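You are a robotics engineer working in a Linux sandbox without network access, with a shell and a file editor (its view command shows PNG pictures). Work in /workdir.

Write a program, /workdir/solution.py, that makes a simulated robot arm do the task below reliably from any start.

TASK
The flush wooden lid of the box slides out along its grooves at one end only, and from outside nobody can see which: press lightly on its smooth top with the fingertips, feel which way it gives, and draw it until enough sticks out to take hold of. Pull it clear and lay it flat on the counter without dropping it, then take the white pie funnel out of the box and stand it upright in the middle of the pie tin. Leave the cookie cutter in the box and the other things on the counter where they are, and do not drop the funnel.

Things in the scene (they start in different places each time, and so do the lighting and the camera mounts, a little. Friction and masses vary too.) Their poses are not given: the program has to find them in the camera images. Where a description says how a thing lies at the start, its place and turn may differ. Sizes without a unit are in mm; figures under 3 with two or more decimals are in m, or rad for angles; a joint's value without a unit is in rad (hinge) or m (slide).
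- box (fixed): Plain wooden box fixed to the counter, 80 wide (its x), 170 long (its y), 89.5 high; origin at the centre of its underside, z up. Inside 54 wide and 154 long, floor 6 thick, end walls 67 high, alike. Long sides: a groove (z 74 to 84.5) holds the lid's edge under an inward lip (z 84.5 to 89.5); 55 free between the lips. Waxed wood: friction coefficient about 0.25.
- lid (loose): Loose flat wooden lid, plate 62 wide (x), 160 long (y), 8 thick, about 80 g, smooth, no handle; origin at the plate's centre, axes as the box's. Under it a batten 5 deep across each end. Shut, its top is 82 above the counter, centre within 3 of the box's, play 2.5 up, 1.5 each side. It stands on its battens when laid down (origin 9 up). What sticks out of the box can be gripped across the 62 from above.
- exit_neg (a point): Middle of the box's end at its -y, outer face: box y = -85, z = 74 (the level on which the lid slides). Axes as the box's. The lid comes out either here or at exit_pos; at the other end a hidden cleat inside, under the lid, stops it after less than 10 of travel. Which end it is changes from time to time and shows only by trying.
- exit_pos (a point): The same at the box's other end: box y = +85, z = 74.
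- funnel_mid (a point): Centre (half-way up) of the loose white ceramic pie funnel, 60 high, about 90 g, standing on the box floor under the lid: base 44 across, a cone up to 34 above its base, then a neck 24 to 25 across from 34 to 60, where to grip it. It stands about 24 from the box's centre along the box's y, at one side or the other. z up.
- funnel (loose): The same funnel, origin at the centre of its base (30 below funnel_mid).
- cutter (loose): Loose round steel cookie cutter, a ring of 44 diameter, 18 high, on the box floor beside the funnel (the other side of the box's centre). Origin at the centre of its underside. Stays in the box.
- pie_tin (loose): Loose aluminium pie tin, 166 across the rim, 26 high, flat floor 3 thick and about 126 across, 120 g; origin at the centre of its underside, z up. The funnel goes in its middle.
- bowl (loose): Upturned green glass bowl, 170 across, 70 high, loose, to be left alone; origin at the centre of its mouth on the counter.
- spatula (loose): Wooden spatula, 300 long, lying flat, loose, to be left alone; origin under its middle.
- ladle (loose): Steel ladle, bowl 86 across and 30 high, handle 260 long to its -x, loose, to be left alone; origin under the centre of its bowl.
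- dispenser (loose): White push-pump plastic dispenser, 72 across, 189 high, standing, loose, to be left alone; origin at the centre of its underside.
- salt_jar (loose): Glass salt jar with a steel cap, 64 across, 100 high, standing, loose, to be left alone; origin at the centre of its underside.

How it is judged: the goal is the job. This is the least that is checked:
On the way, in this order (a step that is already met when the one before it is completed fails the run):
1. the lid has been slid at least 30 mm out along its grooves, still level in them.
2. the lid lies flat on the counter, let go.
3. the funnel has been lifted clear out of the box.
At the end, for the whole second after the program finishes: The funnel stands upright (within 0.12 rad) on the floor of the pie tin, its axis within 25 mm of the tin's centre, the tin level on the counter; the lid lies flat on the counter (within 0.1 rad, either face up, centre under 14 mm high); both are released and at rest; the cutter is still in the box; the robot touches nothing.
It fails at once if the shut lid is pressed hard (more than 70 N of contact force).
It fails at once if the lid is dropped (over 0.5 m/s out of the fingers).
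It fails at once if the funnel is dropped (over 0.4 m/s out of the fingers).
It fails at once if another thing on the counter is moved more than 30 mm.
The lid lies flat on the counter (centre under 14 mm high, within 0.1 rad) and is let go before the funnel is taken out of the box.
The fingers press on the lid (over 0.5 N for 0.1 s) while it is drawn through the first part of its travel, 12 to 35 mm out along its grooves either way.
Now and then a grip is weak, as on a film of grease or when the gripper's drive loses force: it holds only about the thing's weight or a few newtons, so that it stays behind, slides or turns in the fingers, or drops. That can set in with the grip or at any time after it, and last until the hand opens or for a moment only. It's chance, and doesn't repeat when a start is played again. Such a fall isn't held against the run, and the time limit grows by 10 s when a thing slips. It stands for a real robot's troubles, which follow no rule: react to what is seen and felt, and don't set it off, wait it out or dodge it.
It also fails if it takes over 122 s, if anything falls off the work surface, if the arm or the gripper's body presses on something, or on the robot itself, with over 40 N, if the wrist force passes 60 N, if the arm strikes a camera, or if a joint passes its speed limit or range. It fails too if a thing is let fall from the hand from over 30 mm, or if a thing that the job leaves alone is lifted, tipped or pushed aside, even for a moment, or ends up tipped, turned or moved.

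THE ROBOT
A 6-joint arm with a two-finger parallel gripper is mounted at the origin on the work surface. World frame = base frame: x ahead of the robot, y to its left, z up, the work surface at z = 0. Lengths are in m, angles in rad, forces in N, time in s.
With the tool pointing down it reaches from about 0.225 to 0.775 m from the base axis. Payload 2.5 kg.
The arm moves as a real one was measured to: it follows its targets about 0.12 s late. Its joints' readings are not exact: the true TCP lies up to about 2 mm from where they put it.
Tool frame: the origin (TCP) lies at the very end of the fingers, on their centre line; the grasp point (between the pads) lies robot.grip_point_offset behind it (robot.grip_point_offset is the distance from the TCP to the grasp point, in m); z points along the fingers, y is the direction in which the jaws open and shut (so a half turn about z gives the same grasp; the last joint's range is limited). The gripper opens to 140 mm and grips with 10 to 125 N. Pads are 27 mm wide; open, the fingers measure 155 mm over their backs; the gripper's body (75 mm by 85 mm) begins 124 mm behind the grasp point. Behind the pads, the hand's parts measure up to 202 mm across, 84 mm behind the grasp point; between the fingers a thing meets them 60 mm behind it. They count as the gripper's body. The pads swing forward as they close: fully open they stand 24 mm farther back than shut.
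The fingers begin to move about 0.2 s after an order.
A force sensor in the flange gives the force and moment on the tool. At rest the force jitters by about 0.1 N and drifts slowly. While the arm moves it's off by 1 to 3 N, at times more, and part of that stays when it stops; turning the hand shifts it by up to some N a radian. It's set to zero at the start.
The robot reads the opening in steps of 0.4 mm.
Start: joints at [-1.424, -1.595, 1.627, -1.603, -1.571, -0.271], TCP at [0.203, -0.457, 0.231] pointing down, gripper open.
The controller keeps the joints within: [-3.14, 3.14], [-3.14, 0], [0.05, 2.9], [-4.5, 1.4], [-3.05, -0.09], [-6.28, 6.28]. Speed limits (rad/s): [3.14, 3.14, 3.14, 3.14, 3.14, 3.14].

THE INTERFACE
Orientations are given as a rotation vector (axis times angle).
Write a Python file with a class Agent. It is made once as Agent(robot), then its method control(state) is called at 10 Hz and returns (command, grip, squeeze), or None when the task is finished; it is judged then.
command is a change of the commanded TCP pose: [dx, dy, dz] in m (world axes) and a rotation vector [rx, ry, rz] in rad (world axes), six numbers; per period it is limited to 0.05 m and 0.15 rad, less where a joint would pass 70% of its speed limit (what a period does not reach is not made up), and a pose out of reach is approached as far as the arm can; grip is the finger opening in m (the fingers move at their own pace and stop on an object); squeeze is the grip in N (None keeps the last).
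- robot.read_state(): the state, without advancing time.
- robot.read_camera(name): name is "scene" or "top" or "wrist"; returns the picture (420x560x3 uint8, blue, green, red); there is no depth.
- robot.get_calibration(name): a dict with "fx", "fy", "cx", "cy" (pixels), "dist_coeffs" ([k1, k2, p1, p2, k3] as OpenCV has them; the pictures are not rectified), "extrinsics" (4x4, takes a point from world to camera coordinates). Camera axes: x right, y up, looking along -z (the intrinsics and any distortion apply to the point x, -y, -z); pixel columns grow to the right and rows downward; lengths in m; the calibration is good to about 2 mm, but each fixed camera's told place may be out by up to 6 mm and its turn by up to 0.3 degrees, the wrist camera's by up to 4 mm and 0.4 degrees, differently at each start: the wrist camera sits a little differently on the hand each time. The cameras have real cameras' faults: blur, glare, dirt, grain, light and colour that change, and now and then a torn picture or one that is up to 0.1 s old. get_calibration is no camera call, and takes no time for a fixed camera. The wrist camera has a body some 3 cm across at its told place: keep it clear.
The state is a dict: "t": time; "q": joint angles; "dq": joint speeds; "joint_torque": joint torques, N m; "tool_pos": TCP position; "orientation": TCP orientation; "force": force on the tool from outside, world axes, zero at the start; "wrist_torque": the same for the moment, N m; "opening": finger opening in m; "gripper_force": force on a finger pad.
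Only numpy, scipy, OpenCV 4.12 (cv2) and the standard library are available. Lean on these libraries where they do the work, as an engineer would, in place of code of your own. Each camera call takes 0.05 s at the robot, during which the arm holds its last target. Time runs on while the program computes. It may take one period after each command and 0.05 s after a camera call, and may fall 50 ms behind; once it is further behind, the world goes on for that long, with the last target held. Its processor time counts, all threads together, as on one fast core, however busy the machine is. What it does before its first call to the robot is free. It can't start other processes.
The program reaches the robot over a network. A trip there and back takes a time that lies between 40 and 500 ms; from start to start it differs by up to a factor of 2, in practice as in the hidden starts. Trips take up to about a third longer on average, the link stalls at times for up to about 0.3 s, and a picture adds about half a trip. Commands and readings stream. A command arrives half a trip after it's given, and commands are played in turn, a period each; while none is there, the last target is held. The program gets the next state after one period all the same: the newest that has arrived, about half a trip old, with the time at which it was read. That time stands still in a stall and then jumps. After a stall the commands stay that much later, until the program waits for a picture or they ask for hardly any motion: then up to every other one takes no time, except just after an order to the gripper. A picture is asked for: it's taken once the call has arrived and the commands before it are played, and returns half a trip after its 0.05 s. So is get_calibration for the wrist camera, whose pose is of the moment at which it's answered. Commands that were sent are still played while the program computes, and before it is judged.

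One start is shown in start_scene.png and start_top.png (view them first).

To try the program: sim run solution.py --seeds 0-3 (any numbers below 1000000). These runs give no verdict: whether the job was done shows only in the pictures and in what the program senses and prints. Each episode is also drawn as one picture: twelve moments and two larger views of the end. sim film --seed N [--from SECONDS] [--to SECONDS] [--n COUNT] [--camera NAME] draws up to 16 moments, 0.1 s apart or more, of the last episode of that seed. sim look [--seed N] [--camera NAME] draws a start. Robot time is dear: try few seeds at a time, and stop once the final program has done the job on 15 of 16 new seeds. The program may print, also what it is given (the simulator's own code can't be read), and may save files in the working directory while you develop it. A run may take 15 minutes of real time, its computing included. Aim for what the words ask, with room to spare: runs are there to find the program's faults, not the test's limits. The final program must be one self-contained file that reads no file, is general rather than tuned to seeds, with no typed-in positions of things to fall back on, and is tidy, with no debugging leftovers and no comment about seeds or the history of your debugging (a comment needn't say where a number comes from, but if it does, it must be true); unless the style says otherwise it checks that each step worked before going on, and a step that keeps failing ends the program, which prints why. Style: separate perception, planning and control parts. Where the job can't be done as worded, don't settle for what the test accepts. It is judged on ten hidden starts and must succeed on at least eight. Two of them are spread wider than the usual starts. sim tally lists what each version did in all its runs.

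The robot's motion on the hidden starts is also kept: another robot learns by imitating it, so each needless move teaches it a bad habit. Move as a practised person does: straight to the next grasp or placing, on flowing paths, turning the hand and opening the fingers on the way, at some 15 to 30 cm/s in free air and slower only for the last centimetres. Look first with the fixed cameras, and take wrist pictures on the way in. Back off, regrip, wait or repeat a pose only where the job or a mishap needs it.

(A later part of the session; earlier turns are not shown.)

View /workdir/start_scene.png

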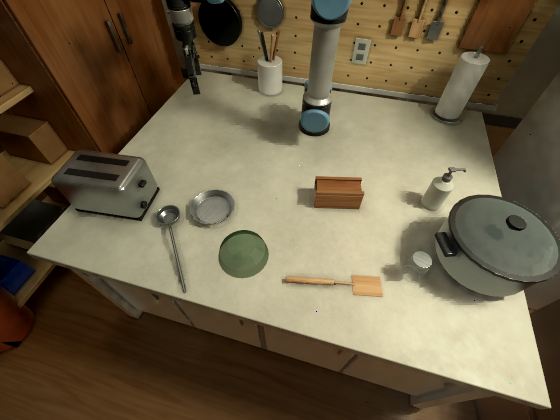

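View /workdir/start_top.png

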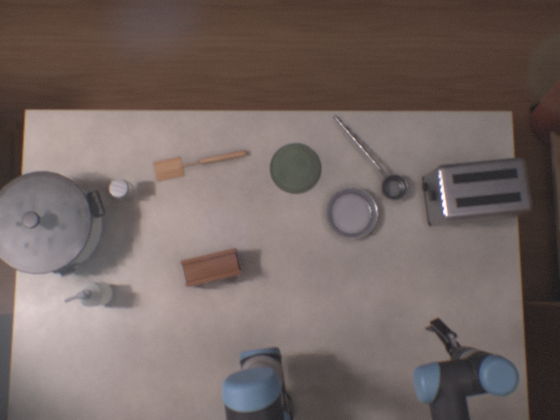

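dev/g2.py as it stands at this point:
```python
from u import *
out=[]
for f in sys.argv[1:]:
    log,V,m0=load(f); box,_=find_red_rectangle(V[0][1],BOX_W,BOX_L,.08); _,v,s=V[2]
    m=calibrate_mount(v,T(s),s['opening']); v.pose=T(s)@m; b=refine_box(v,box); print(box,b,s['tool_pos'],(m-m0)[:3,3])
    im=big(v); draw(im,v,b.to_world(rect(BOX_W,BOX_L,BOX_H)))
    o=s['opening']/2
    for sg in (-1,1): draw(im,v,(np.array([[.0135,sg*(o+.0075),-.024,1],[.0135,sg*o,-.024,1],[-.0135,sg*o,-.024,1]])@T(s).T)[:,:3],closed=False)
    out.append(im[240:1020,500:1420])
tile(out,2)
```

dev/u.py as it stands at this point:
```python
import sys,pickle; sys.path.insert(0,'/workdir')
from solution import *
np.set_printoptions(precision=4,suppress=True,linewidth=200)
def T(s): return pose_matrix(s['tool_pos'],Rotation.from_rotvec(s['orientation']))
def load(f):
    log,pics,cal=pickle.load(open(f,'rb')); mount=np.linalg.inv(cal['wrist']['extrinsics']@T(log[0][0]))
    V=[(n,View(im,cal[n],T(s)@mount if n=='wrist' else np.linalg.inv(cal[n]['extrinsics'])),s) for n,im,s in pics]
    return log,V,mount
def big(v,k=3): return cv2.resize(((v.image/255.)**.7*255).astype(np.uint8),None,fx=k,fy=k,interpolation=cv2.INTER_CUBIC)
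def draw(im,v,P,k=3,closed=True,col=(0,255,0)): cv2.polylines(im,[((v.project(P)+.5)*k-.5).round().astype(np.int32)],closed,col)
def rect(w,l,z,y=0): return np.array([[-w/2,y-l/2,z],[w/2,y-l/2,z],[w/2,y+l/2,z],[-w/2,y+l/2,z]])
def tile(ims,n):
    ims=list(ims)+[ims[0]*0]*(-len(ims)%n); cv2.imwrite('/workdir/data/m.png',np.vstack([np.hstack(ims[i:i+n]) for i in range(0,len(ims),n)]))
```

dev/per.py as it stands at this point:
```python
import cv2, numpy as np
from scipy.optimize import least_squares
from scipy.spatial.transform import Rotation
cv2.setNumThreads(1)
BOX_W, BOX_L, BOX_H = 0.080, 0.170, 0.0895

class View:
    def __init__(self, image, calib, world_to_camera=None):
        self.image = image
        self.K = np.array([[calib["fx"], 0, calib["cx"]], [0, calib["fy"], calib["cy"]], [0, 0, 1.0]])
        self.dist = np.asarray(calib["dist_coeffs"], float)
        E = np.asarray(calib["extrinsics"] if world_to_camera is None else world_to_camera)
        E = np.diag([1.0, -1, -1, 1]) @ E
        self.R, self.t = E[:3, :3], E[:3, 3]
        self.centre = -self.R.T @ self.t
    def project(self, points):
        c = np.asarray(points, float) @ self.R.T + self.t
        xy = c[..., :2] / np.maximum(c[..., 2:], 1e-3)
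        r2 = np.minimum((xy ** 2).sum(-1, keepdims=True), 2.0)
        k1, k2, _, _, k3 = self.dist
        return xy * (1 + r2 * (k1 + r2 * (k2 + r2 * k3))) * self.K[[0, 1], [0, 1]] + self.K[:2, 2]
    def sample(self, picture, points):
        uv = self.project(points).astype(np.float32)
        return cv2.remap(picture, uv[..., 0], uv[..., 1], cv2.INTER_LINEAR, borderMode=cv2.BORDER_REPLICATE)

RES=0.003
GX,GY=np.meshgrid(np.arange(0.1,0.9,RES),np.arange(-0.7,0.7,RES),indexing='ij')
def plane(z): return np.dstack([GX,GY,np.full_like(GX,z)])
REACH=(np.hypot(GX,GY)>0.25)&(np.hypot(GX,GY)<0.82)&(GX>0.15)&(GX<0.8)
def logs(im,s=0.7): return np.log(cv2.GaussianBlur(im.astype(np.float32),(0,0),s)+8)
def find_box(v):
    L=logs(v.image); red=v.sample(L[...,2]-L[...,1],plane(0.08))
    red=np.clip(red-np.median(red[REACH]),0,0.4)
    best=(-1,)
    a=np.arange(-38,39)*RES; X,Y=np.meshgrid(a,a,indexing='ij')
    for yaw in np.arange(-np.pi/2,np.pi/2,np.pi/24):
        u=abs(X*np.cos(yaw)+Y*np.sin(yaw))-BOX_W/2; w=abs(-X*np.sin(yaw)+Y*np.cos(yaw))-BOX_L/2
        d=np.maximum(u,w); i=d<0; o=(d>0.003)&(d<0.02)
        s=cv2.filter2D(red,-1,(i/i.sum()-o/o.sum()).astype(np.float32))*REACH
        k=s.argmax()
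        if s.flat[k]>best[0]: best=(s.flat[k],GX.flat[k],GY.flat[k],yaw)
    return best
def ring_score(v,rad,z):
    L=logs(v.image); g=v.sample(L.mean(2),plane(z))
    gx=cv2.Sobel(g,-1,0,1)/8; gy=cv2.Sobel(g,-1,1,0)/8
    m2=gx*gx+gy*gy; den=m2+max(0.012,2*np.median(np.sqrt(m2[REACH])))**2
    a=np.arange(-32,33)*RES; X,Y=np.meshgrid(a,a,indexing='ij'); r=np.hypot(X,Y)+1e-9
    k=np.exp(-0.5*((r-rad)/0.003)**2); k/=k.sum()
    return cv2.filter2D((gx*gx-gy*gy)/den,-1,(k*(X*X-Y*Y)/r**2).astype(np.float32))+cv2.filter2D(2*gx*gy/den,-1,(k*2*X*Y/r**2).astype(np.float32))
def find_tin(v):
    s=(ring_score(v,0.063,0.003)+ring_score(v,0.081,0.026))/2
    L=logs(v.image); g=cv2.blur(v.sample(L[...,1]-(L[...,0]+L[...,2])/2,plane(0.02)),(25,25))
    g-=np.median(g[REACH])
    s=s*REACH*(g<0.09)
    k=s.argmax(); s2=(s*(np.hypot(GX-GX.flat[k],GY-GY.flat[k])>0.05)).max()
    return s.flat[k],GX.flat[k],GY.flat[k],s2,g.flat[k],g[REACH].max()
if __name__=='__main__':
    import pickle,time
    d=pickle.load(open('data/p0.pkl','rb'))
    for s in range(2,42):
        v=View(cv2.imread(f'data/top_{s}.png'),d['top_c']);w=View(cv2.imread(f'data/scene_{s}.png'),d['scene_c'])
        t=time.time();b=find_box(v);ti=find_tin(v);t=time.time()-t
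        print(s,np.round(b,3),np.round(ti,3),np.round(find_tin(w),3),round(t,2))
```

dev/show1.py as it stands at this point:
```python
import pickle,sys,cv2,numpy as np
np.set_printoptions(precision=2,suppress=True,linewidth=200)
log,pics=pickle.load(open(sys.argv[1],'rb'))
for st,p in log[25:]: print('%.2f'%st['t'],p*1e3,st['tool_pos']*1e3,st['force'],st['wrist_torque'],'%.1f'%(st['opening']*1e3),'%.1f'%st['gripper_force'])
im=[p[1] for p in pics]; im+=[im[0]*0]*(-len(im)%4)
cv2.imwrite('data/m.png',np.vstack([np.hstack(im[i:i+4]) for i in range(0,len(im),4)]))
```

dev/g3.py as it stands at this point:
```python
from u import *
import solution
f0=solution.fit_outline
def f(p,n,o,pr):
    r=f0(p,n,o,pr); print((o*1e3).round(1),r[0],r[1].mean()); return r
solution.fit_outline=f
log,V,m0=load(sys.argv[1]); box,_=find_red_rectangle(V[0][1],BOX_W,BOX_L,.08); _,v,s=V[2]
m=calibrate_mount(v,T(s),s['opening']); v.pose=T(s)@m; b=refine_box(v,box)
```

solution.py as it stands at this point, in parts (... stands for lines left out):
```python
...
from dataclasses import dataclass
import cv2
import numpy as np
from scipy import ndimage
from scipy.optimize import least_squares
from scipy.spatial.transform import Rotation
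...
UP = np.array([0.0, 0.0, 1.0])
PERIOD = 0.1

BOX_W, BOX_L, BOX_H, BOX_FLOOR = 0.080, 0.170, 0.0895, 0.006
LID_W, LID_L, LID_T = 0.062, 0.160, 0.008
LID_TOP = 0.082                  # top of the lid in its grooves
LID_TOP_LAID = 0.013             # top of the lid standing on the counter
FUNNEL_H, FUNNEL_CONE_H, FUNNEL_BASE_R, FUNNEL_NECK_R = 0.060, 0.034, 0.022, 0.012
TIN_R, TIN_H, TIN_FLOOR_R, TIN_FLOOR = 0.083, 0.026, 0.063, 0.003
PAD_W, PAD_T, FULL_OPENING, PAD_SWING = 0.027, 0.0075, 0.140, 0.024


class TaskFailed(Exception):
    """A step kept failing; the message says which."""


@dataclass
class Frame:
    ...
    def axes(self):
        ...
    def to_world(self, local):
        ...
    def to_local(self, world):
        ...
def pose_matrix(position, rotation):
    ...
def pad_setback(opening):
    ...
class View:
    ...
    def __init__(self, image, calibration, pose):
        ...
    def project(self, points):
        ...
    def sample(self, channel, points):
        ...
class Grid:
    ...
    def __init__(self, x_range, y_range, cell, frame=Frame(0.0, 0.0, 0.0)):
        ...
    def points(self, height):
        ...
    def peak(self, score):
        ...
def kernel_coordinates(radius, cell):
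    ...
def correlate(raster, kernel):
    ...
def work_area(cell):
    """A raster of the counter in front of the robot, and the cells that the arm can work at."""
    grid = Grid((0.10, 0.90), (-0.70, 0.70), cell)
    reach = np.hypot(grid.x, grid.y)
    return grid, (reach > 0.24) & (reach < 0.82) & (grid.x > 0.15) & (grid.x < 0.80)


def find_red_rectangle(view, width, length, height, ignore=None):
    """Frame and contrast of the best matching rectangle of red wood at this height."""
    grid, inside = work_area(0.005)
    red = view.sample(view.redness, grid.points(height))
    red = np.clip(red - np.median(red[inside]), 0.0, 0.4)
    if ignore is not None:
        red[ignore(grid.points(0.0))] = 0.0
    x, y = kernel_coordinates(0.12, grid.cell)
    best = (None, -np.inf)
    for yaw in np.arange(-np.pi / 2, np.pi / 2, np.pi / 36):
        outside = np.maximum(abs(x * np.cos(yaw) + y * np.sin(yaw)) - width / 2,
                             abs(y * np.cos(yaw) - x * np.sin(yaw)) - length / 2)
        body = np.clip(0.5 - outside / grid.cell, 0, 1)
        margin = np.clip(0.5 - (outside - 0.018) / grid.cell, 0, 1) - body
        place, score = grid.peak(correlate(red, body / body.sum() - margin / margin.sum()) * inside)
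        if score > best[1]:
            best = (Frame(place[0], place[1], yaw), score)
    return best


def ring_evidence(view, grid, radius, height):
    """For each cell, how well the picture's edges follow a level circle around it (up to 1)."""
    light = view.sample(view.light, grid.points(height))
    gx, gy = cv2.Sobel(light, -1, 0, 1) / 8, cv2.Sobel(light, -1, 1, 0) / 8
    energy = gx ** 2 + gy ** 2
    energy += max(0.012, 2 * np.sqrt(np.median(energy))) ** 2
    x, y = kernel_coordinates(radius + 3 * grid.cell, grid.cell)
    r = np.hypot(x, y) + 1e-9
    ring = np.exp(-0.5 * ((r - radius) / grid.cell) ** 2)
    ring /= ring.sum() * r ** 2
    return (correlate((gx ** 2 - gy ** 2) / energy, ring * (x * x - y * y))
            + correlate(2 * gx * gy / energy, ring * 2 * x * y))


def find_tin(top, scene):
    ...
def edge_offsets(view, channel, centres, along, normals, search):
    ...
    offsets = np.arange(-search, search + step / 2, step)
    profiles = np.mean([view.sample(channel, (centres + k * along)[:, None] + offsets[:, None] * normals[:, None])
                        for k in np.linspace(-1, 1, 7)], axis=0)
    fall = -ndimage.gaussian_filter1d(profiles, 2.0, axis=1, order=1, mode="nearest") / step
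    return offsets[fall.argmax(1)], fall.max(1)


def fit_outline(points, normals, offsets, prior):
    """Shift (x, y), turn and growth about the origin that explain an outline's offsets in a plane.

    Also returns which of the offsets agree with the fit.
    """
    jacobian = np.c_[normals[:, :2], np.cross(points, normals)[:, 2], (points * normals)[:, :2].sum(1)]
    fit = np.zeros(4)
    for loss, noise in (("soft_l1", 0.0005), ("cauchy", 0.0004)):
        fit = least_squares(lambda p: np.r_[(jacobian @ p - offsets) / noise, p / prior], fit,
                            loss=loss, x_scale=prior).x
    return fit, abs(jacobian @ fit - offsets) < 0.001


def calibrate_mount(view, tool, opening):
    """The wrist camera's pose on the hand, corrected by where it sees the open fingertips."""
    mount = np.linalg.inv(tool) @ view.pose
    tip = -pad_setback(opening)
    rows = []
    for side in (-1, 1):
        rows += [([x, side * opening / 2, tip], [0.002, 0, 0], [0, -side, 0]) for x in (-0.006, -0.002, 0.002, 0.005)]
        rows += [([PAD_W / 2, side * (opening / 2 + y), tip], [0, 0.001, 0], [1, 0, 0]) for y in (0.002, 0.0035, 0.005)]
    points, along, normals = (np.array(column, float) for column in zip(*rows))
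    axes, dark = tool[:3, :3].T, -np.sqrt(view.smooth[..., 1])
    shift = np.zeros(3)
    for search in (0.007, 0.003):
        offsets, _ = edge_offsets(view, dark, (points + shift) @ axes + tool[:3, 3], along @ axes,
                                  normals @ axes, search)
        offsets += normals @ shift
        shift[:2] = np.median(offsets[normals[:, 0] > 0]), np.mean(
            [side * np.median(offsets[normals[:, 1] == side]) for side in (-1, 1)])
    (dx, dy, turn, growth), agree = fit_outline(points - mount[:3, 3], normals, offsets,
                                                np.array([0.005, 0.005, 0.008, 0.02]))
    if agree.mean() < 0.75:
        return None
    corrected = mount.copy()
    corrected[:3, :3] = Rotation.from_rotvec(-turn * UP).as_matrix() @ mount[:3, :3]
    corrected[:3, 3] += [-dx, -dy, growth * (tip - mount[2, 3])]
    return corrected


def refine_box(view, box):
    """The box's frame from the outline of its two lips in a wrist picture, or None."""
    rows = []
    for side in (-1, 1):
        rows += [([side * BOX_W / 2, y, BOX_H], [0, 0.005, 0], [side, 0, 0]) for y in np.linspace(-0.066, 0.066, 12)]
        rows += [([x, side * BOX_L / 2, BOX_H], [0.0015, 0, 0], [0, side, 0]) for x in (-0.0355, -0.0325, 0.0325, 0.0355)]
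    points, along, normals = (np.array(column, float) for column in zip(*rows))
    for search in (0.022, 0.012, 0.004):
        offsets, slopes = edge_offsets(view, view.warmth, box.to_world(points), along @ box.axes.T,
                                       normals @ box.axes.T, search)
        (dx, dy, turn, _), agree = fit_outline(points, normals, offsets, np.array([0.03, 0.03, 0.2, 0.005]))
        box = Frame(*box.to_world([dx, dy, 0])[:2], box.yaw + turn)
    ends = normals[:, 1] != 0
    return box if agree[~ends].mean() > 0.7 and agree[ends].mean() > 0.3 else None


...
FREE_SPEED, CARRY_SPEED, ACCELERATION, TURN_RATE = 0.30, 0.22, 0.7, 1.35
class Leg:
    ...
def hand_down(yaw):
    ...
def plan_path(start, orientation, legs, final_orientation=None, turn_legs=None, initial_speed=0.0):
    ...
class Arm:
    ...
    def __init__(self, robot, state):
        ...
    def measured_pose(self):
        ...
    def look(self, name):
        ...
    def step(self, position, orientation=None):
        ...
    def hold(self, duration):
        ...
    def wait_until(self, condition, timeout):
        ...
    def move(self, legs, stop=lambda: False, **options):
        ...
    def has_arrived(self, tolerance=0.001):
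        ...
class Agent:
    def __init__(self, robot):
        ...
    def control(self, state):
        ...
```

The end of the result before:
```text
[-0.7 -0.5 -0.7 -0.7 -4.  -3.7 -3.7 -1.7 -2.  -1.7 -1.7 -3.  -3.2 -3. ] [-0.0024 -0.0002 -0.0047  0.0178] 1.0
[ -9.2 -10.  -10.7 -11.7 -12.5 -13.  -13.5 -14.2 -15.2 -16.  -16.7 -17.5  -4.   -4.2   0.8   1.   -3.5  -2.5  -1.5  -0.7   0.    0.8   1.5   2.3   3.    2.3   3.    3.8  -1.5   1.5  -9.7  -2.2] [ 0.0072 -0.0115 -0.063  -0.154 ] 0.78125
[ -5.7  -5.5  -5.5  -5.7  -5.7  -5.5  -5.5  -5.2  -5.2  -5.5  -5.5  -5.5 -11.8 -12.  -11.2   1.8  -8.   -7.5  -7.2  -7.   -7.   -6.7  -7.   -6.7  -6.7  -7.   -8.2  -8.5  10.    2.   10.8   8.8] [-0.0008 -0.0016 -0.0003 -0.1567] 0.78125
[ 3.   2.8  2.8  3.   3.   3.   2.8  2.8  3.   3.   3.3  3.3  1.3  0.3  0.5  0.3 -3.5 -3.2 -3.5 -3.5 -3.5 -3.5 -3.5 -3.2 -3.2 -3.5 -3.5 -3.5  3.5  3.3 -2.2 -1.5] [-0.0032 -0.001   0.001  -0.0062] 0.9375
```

```bash
cd /workdir; python3 - <<'E'
s=open('solution.py').read()
a=s.index('def find_red_rectangle'); b=s.index('def ring_evidence')
s=s[:a]+'''def wood_raster(view, grid, height):
    """How much each cell at this height looks like the red wood of box and lid, 0 to 1."""
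    red = view.sample(view.redness, grid.points(height))
    counter = np.median(view.sample(view.redness, grid.points(0.0)))
    return np.clip((red - counter - 0.04) / 0.2, 0.0, 1.0)


def match_rectangle(raster, grid, width, length, turns, allowed=True):
    """Frame and contrast (up to 1) of the rectangle that stands out best in a raster."""
    x, y = kernel_coordinates(np.hypot(width, length) / 2 + 0.02, grid.cell)
    best = (None, -np.inf)
    for turn in turns:
        outside = np.maximum(abs(x * np.cos(turn) + y * np.sin(turn)) - width / 2,
                             abs(y * np.cos(turn) - x * np.sin(turn)) - length / 2)
        body = np.clip(0.5 - outside / grid.cell, 0, 1)
        margin = np.clip(0.5 - (outside - 0.012) / grid.cell, 0, 1) - body
        place, score = grid.peak(correlate(raster, body / body.sum() - margin / margin.sum()) * allowed)
        if score > best[1]:
            best = (Frame(place[0], place[1], grid.frame.yaw + turn), score)
    return best


def match_box_near(view, guess):
    grid = Grid((-0.10, 0.10), (-0.15, 0.15), 0.002, guess)
    return match_rectangle(wood_raster(view, grid, BOX_H), grid, BOX_W, BOX_L, np.linspace(-0.12, 0.12, 13))


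def find_box(top):
    grid, inside = work_area(0.006)
    guess, _ = match_rectangle(wood_raster(top, grid, BOX_H), grid, BOX_W, BOX_L,
                               np.arange(-np.pi / 2, np.pi / 2, np.pi / 24), inside)
    return match_box_near(top, guess)


'''+s[b:]
a=s.index('def fit_outline'); b=s.index('def calibrate_mount')
s=s[:a]+'''def fit_outline(points, normals, offsets, limits):
    """Shift (x, y), turn and growth about the origin that explain an outline's offsets in a plane.

    Also returns which of the offsets agree with the fit.
    """
    jacobian = np.c_[normals[:, :2], np.cross(points, normals)[:, 2], (points * normals)[:, :2].sum(1)]
    fit, limits = np.zeros(4), np.array(limits)
    for loss in ("soft_l1", "cauchy"):
        fit = least_squares(lambda p: (jacobian @ p - offsets) / 0.0004, fit, bounds=(-limits, limits),
                            loss=loss, x_scale=limits).x
    return fit, abs(jacobian @ fit - offsets) < 0.001


'''+s[b:]
s=s.replace("np.array([0.005, 0.005, 0.008, 0.02]))","[0.008, 0.008, 0.012, 0.03])")
s=s.replace("    tip = -pad_setback(opening)\n","    tip, gap = -pad_setback(opening), opening + OPENING_SHORTFALL\n").replace("side * opening / 2, tip]","side * gap / 2, tip]").replace("(opening / 2 + y)","(gap / 2 + y)")
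s=s.replace("PAD_SWING = 0.027, 0.0075, 0.140, 0.024\n","PAD_SWING = 0.027, 0.0075, 0.140, 0.024\nOPENING_SHORTFALL = 0.0016       # the opening reads this much less than the width of a gripped thing\n")
a=s.index('    for search in (0.022'); b=s.index('#MOREPERC')
s=s[:a]+'''    box, contrast = match_box_near(view, box)
    for search in (0.007, 0.003):
        offsets, _ = edge_offsets(view, view.warmth, box.to_world(points), along @ box.axes.T,
                                  normals @ box.axes.T, search)
        (dx, dy, turn, _), agree = fit_outline(points, normals, offsets, [0.01, 0.01, 0.06, 0.015])
        box = Frame(*box.to_world([dx, dy, 0])[:2], box.yaw + turn)
    shares = [agree[normals[:, 0] == side].mean() for side in (-1, 1)] + [agree[normals[:, 0] == 0].mean()]
    return box if contrast > 0.4 and min(shares) >= 0.5 else None


def find_jar(top, scene, box, direction):
    """Centre of the salt jar's cap beyond this end of the box, and the evidence for it."""
    grid = Grid((-0.17, 0.17), tuple(sorted((direction * 0.10, direction * 0.42))), 0.002, box)
    from_top, from_side = (ring_evidence(view, grid, JAR_CAP_R, JAR_H) for view in (top, scene))
    return grid.peak((from_top + ndimage.maximum_filter(from_side, 17)) / 2)


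def clutter_map(views, box):
    """A raster that is 0 on bare counter and rises to 1 at the outlines of things."""
    grid, inside = work_area(0.005)
    corners = box.to_world([[x * (BOX_W / 2 + 0.02), y * (BOX_L / 2 + 0.02), z]
                            for x in (-1, 1) for y in (-1, 1) for z in (0.0, BOX_H)])
    clutter = np.zeros(grid.x.shape)
    for view in views:
        edges = np.sqrt(sum(ndimage.gaussian_gradient_magnitude(channel, 1.0) ** 2
                            for channel in (view.light, 2 * view.redness, 2 * view.greenness)))
        cv2.fillConvexPoly(edges, cv2.convexHull(view.project(corners).astype(np.int32)), 0.0)
        edges = view.sample(edges, grid.points(0.0))
        floor = max(0.015, 2.5 * np.median(edges[inside]))
        clutter = np.maximum(clutter, np.clip(edges / floor - 1, 0, 1))
    return grid, clutter


'''+s[b:]
s=s.replace("PAD_W, PAD_T,","JAR_R, JAR_CAP_R, JAR_H = 0.032, 0.029, 0.100\nPAD_W, PAD_T,")
open('solution.py','w').write(s)
E
sed -i 's/find_red_rectangle(V\[0\]\[1\],BOX_W,BOX_L,.08)/find_box(V[0][1])/' dev/g2.py dev/g3.py
python3 dev/g2.py data/r_079968.pkl data/r_357540.pkl data/r_305819.pkl data/r_403717.pkl | sed 's/np.float64//g'; cp data/m.png data/m2.png
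for s in $(seq 42 121); do p=$(sim look --seed $s --camera top | awk '{print $2}'); mv $p data/top_$s.png;  done
cat > dev/g4.py <<'E'
from u import *
import time
d=pickle.load(open('data/p0.pkl','rb')); out=[];out2=[]
def V(n,s): return View(cv2.imread(f'data/{n}_{s}.png'),d[n+'_c'],np.linalg.inv(d[n+'_c']['extrinsics']))
for s in range(2,122):
    t=V('top',s); b,sc=find_box(t)
    g=Grid((-.12,.12),(-.1,.36),.002,b); o=t.sample(t.image,g.points(.095)); o=(o*(170/np.median(o))).clip(0,255).astype(np.uint8)
    cv2.rectangle(o,(50+42,60-16),(50+122,60+15),(0,255,0)); cv2.putText(o,str(s),(0,12),0,.45,(0,0,255)); out.append(o)
    if s<42:
        w=V('scene',s); t0=time.time(); ti,ts=find_tin(t,w); g,c=clutter_map((t,),b); j,js=find_jar(t,w,b,1); j2,js2=find_jar(t,w,b,-1)
        print(s,round(sc,2),ti[:2],round(ts,2),b.to_local(j)[:2],round(js,2),round(js2,2),round(time.time()-t0,2))
        o=t.sample(t.image,g.points(0)); o[...,2]=o[...,2]*(1-c)+255*c; out2.append(o[::-1,::-1])
tile(out2,7); import shutil; shutil.copy('data/m.png','data/m3.png'); tile(out,9)
E
python3 dev/g4.py
```

View /workdir/data/m.png

View /workdir/data/m3.png

View /workdir/data/m2.png

```text
Frame(x=(0.5099318516525786), y=(-0.03451763809020429), yaw=(-0.22179938779914868)) Frame(x=(0.5108768289121871), y=(-0.034824792906292736), yaw=(-0.23408851231546546)) [ 0.51  -0.035  0.15 ] [ 0.0032 -0.0001  0.0012]
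Frame(x=(0.6054142135623736), y=(0.03444948974278403), yaw=(0.22179938779915048)) Frame(x=(0.614328702648644), y=(0.023207352716523577), yaw=(0.22594373235129686)) [0.605 0.035 0.15 ] [0.0027 0.0033 0.0007]
Frame(x=(0.6419318516525787), y=(0.0734823619097958), yaw=(-0.2017993877991487)) Frame(x=(0.6404382713027841), y=(0.07277666259953613), yaw=(-0.19273683109805057)) [0.645 0.075 0.15 ] [ 0.004  -0.0003 -0.    ]
Frame(x=(0.4640000000000004), y=(0.12800000000000092), yaw=(0.040000000000000896)) Frame(x=(0.4662671158929215), y=(0.13664406842956617), yaw=(0.045463092273658044)) [0.465 0.13  0.15 ] [0.0008 0.0007 0.0021]
2 0.81 [ 0.493 -0.394] 0.66 [-0.058  0.402] 0.43 0.37 0.29
3 0.84 [ 0.682 -0.232] 0.6 [0.134 0.346] 0.52 0.41 0.27
4 0.79 [ 0.541 -0.391] 0.62 [0.044 0.338] 0.68 0.26 0.31
5 0.74 [ 0.52 -0.4 ] 0.62 [-0.116  0.334] 0.53 0.45 0.32
6 0.76 [ 0.472 -0.382] 0.55 [0.08  0.326] 0.28 0.36 0.21
7 0.89 [ 0.445 -0.25 ] 0.63 [-0.004  0.12 ] 0.29 0.37 0.19
8 0.88 [ 0.4   -0.328] 0.44 [0.112 0.402] 0.49 0.38 0.24
9 0.8 [ 0.481 -0.256] 0.67 [0.102 0.34 ] 0.48 0.29 0.21
10 0.79 [ 0.463 -0.433] 0.56 [-0.034  0.334] 0.81 0.55 0.21
11 0.83 [ 0.415 -0.469] 0.63 [0.094 0.366] 0.38 0.29 0.21
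12 0.87 [ 0.547 -0.346] 0.6 [0.106 0.324] 0.63 0.17 0.2
13 0.78 [ 0.577 -0.343] 0.66 [0.058 0.32 ] 0.7 0.29 0.2
14 0.76 [ 0.583 -0.235] 0.61 [0.016 0.246] 0.74 0.33 0.22
15 0.86 [ 0.553 -0.331] 0.71 [0.098 0.348] 0.68 0.28 0.19
16 0.78 [ 0.457 -0.322] 0.69 [-0.028  0.298] 0.54 0.45 0.2
17 0.86 [ 0.415 -0.439] 0.56 [0.026 0.394] 0.38 0.21 0.19
18 0.81 [ 0.661 -0.244] 0.7 [0.062 0.402] 0.49 0.25 0.2
19 0.87 [ 0.379 -0.307] 0.58 [0.052 0.376] 0.86 0.31 0.27
20 0.89 [ 0.442 -0.25 ] 0.64 [-0.138  0.314] 0.35 0.34 0.26
21 0.85 [ 0.421 -0.478] 0.66 [-0.024  0.354] 0.37 0.31 0.19
22 0.82 [ 0.481 -0.349] 0.43 [0.156 0.302] 0.32 0.25 0.21
23 0.77 [ 0.577 -0.388] 0.57 [0.11 0.41] 0.59 0.18 0.28
24 0.83 [ 0.454 -0.277] 0.64 [0.042 0.38 ] 0.55 0.36 0.31
25 0.72 [ 0.487 -0.382] 0.59 [0.068 0.326] 0.47 0.23 0.3
26 0.84 [ 0.508 -0.139] 0.6 [0.088 0.278] 0.5 0.44 0.29
27 0.87 [ 0.478 -0.361] 0.57 [0.042 0.342] 0.52 0.16 0.3
28 0.86 [ 0.514 -0.271] 0.59 [0.082 0.308] 0.29 0.19 0.27
29 0.81 [ 0.499 -0.406] 0.51 [-0.04   0.256] 0.49 0.19 0.31
30 0.87 [ 0.655 -0.259] 0.72 [-0.128  0.402] 0.28 0.19 0.3
31 0.85 [ 0.607 -0.289] 0.6 [0.104 0.322] 0.52 0.34 0.32
32 0.73 [ 0.385 -0.424] 0.63 [0.04  0.214] 0.64 0.29 0.28
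33 0.83 [ 0.418 -0.277] 0.64 [0.086 0.4  ] 0.27 0.37 0.29
34 0.89 [ 0.454 -0.4  ] 0.52 [-0.05   0.314] 0.34 0.17 0.28
35 0.82 [ 0.487 -0.28 ] 0.68 [0.102 0.412] 0.33 0.38 0.34
36 0.81 [ 0.466 -0.448] 0.58 [-0.012  0.194] 0.52 0.24 0.33
37 0.73 [ 0.472 -0.283] 0.55 [0.148 0.362] 0.23 0.4 0.3
38 0.74 [ 0.451 -0.364] 0.64 [0.012 0.344] 0.43 0.44 0.34
39 0.69 [ 0.475 -0.43 ] 0.6 [0.086 0.34 ] 0.89 0.2 0.29
40 0.88 [ 0.535 -0.304] 0.7 [0.096 0.386] 0.54 0.29 0.34
41 0.87 [ 0.451 -0.295] 0.67 [-0.03   0.396] 0.33 0.38 0.3
```

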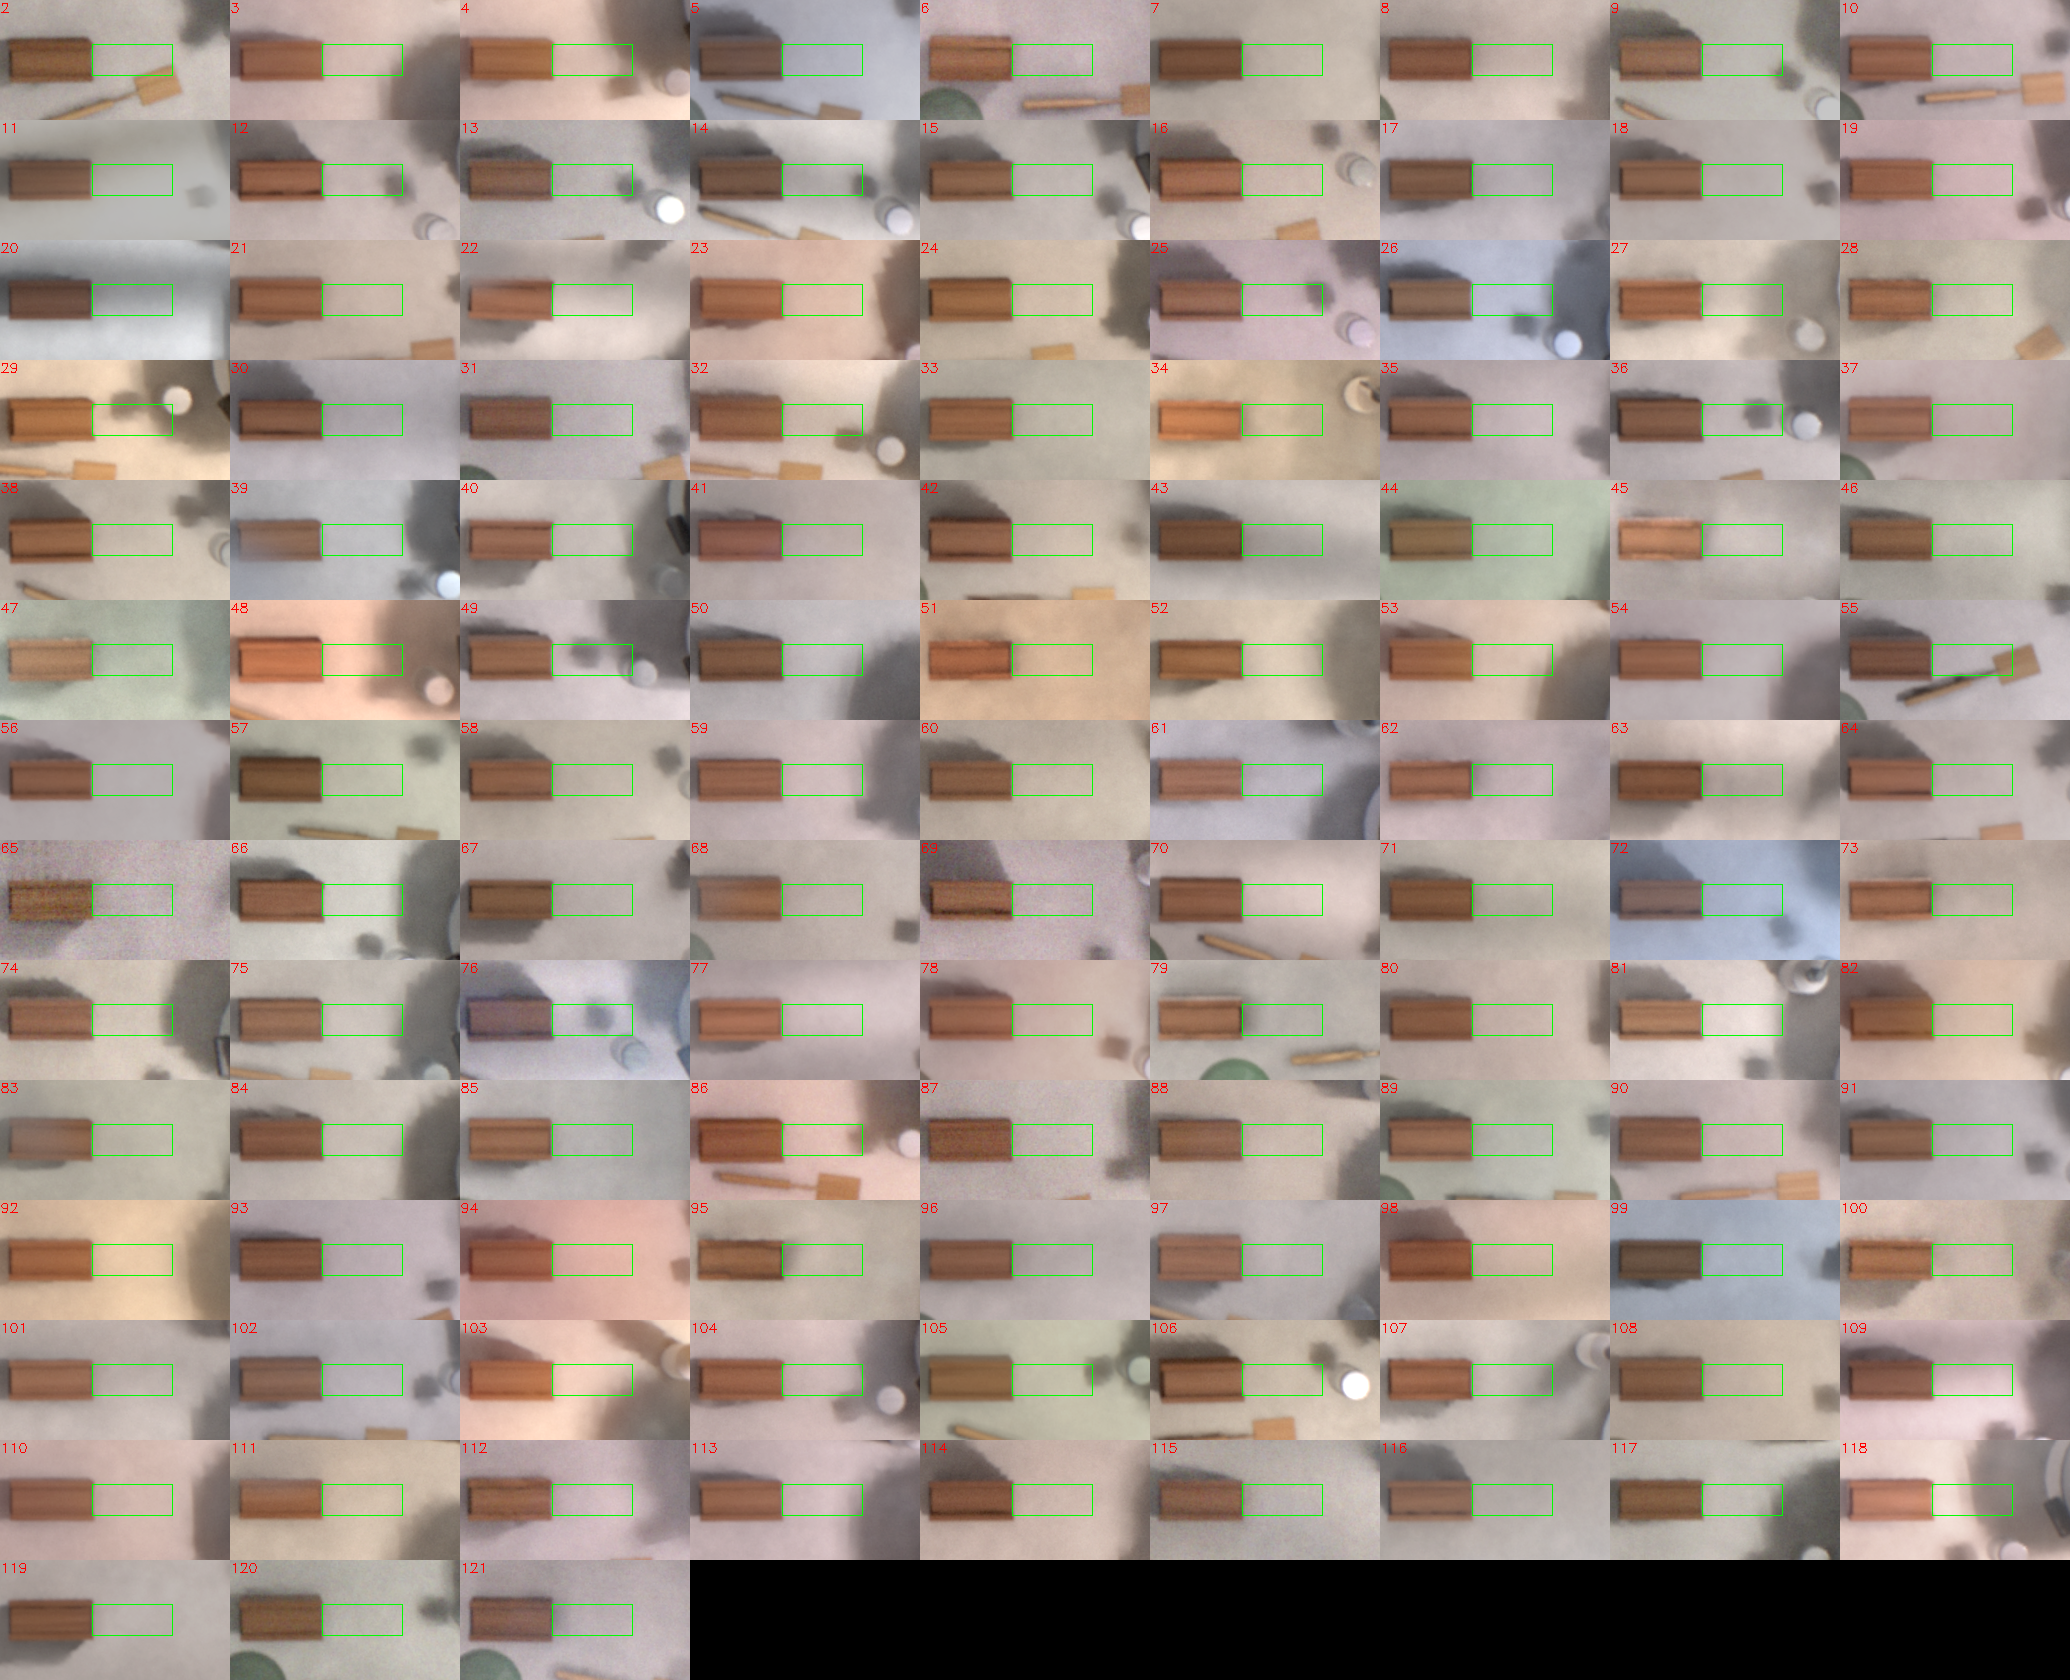

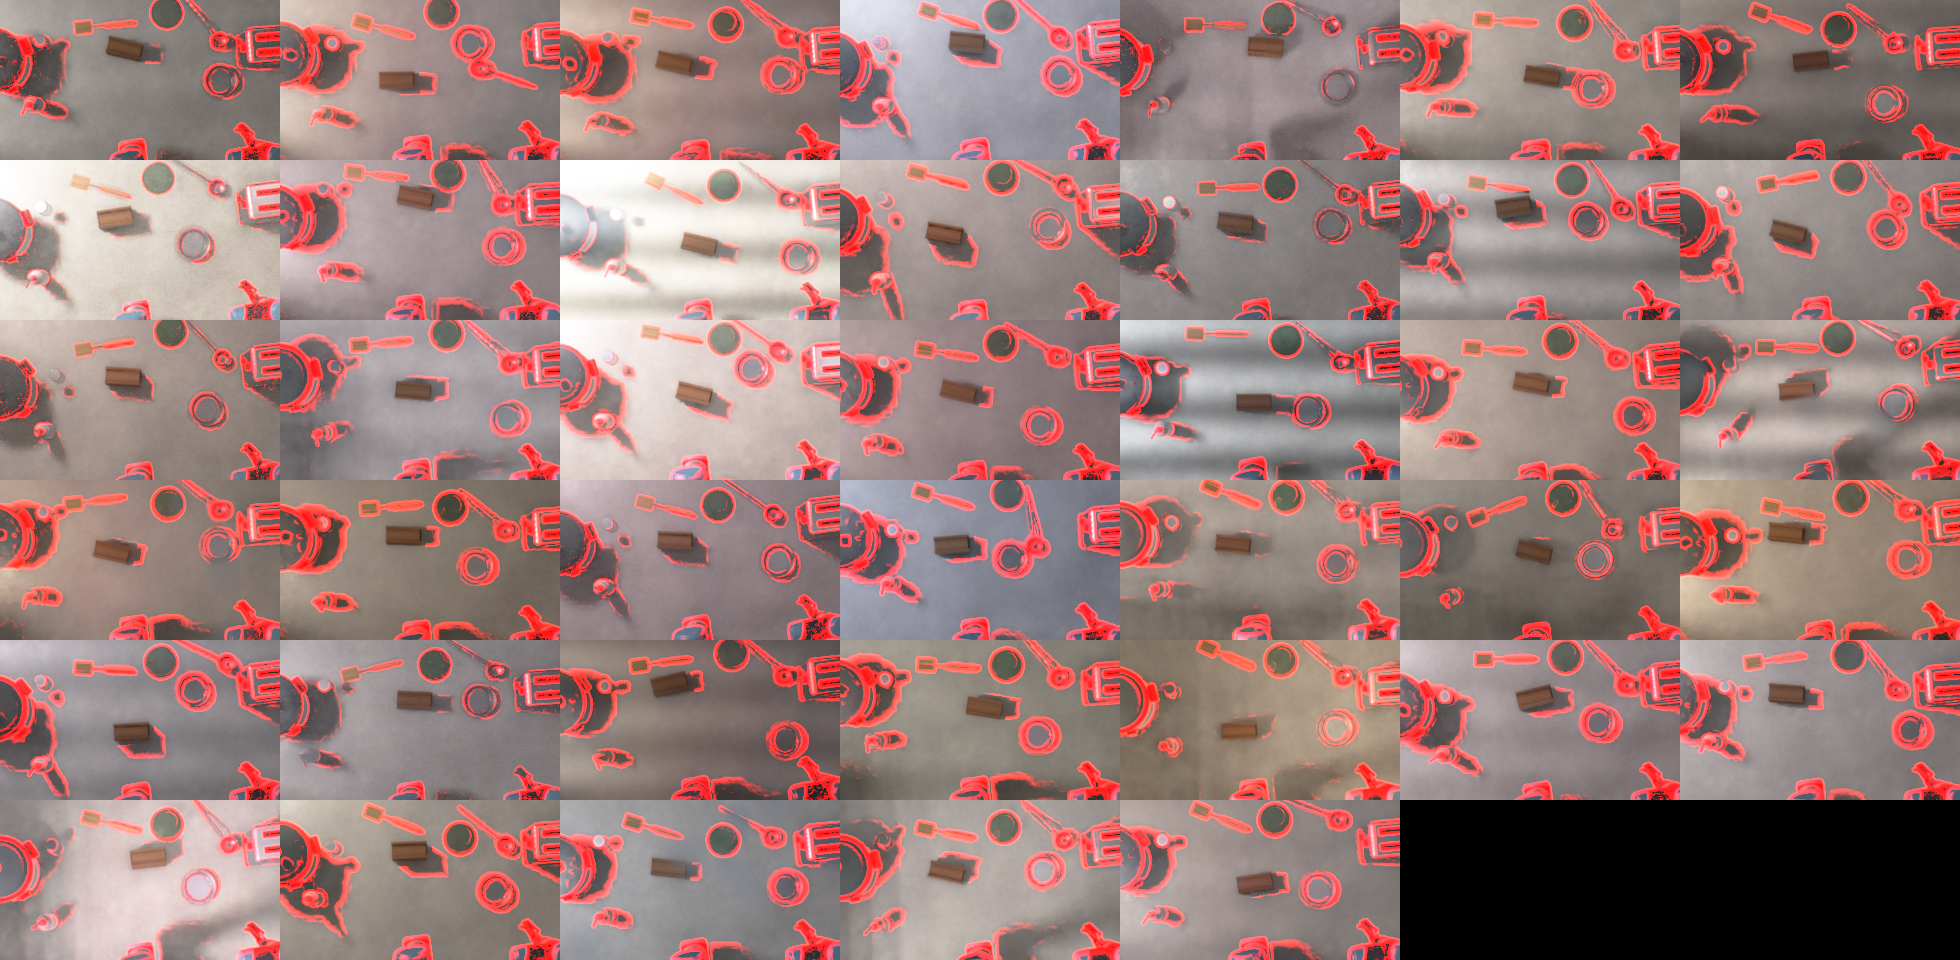

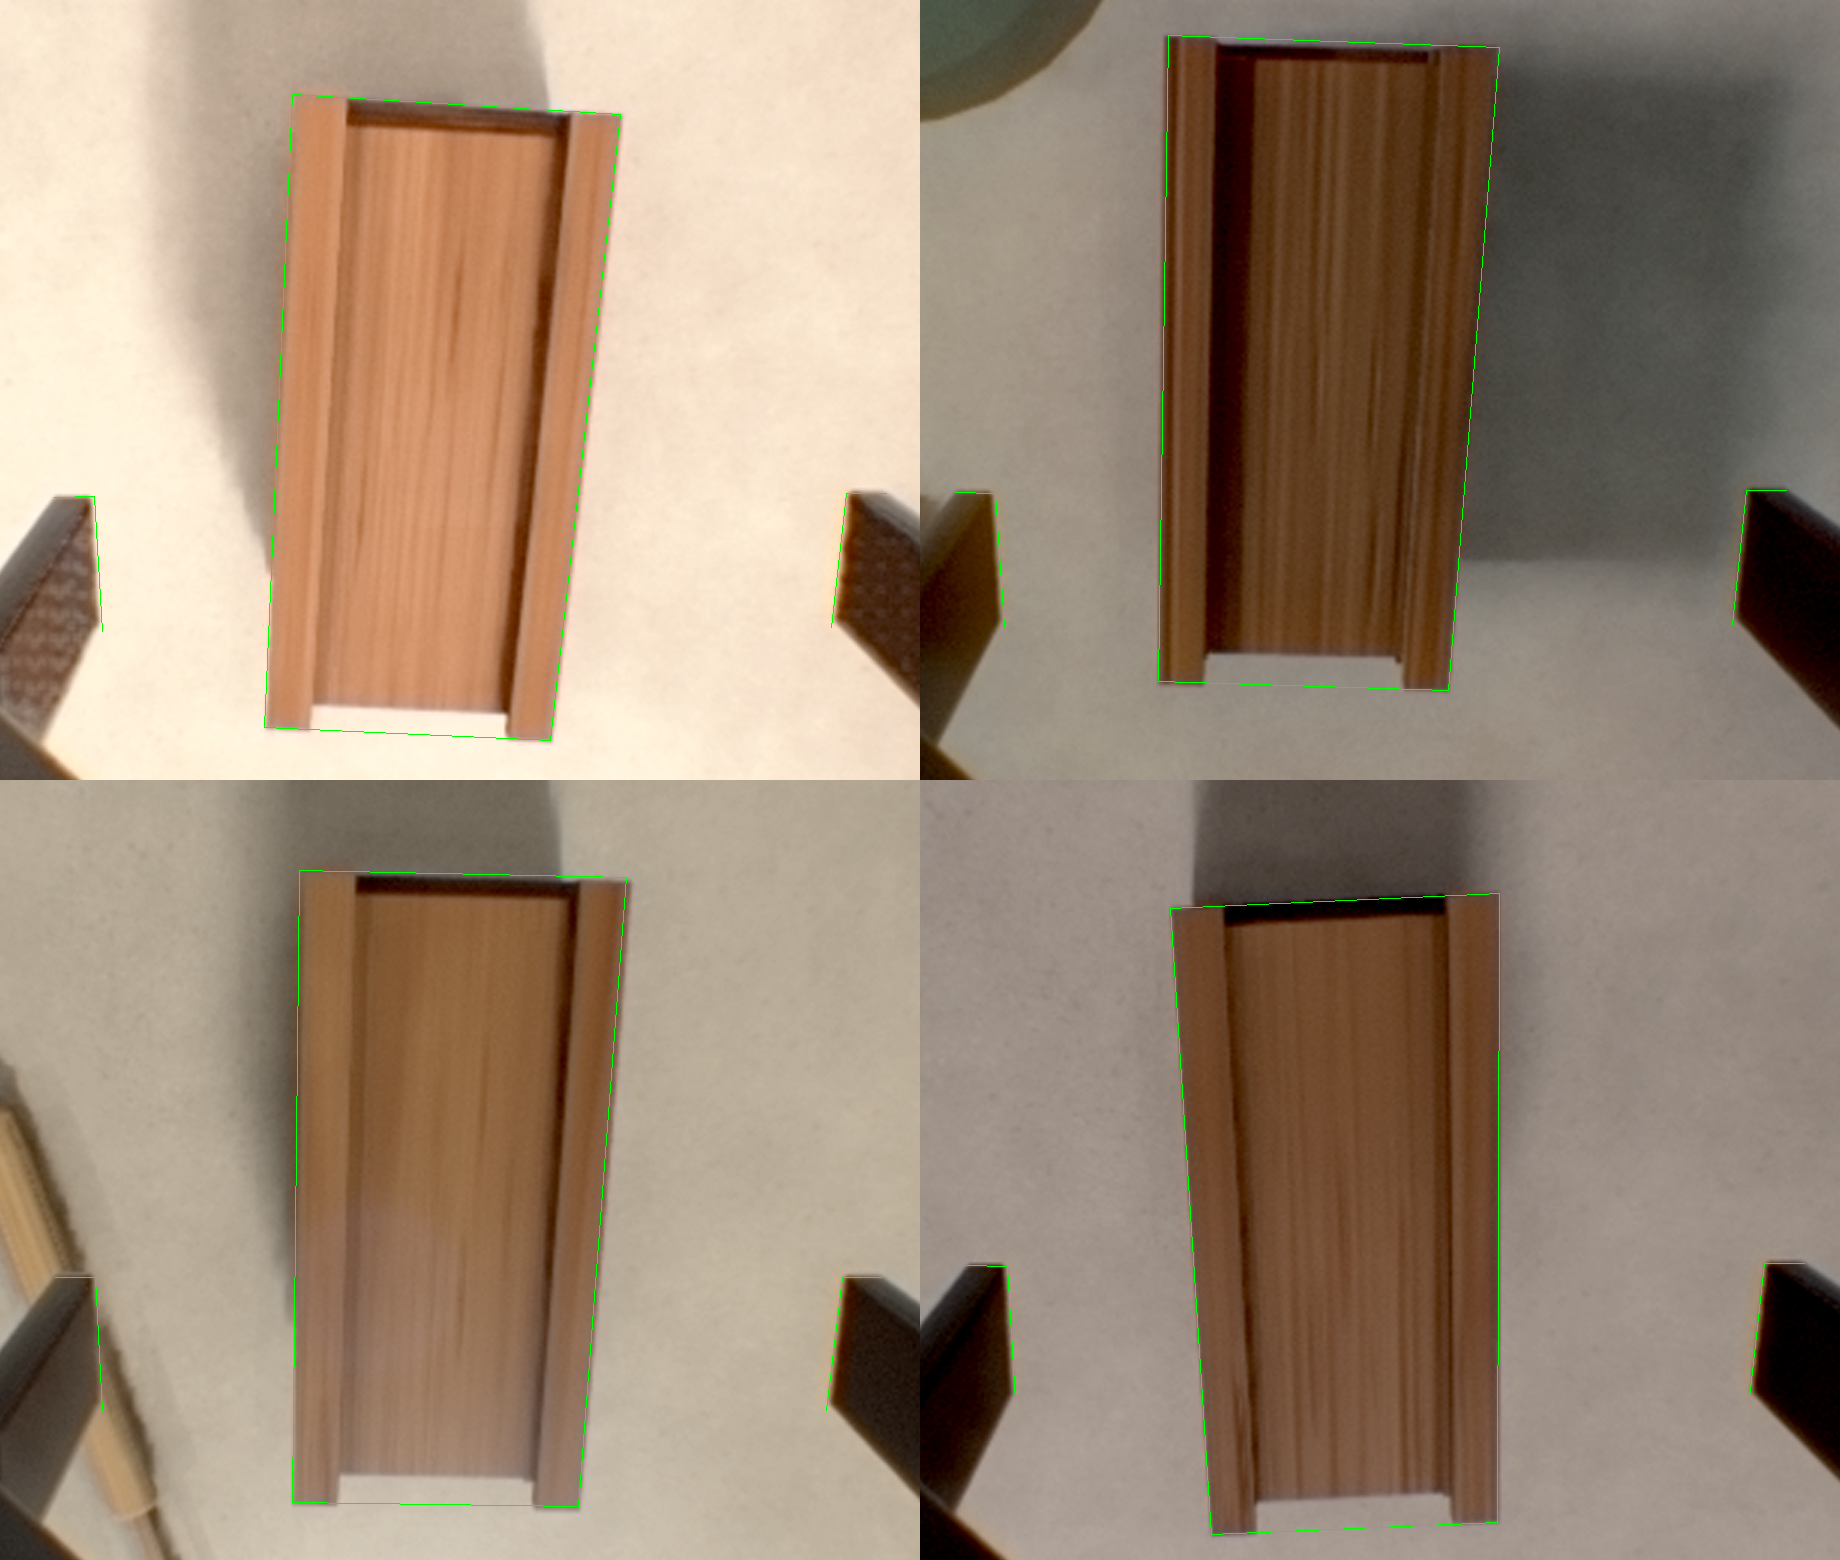

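```bash
cd /workdir; cat > dev/g5.py <<'E'
from u import *
out=[]
for f in sys.argv[1:]:
    log,V,m0=load(f); box,_=find_box(V[0][1]); _,v,s=V[2]
    m=calibrate_mount(v,T(s),s['opening']); v.pose=T(s)@m; b=refine_box(v,box)
    _,v,s=V[5]; v.pose=T(s)@m
    im=big(v,4); draw(im,v,b.to_world(rect(BOX_W,BOX_L,BOX_H)),4);draw(im,v,b.to_world(rect(.055,BOX_L,BOX_H)),4)
    a=np.linspace(0,6.28,30)
    draw(im,v,b.to_world(np.c_[.012*np.cos(a),.024+.012*np.sin(a),a*0+.066]),4)
    out.append(im[450:1050,650:1850])
tile(out,1)
E
python3 dev/g5.py data/r_305819.pkl data/r_403717.pkl
```

View /workdir/data/m.png

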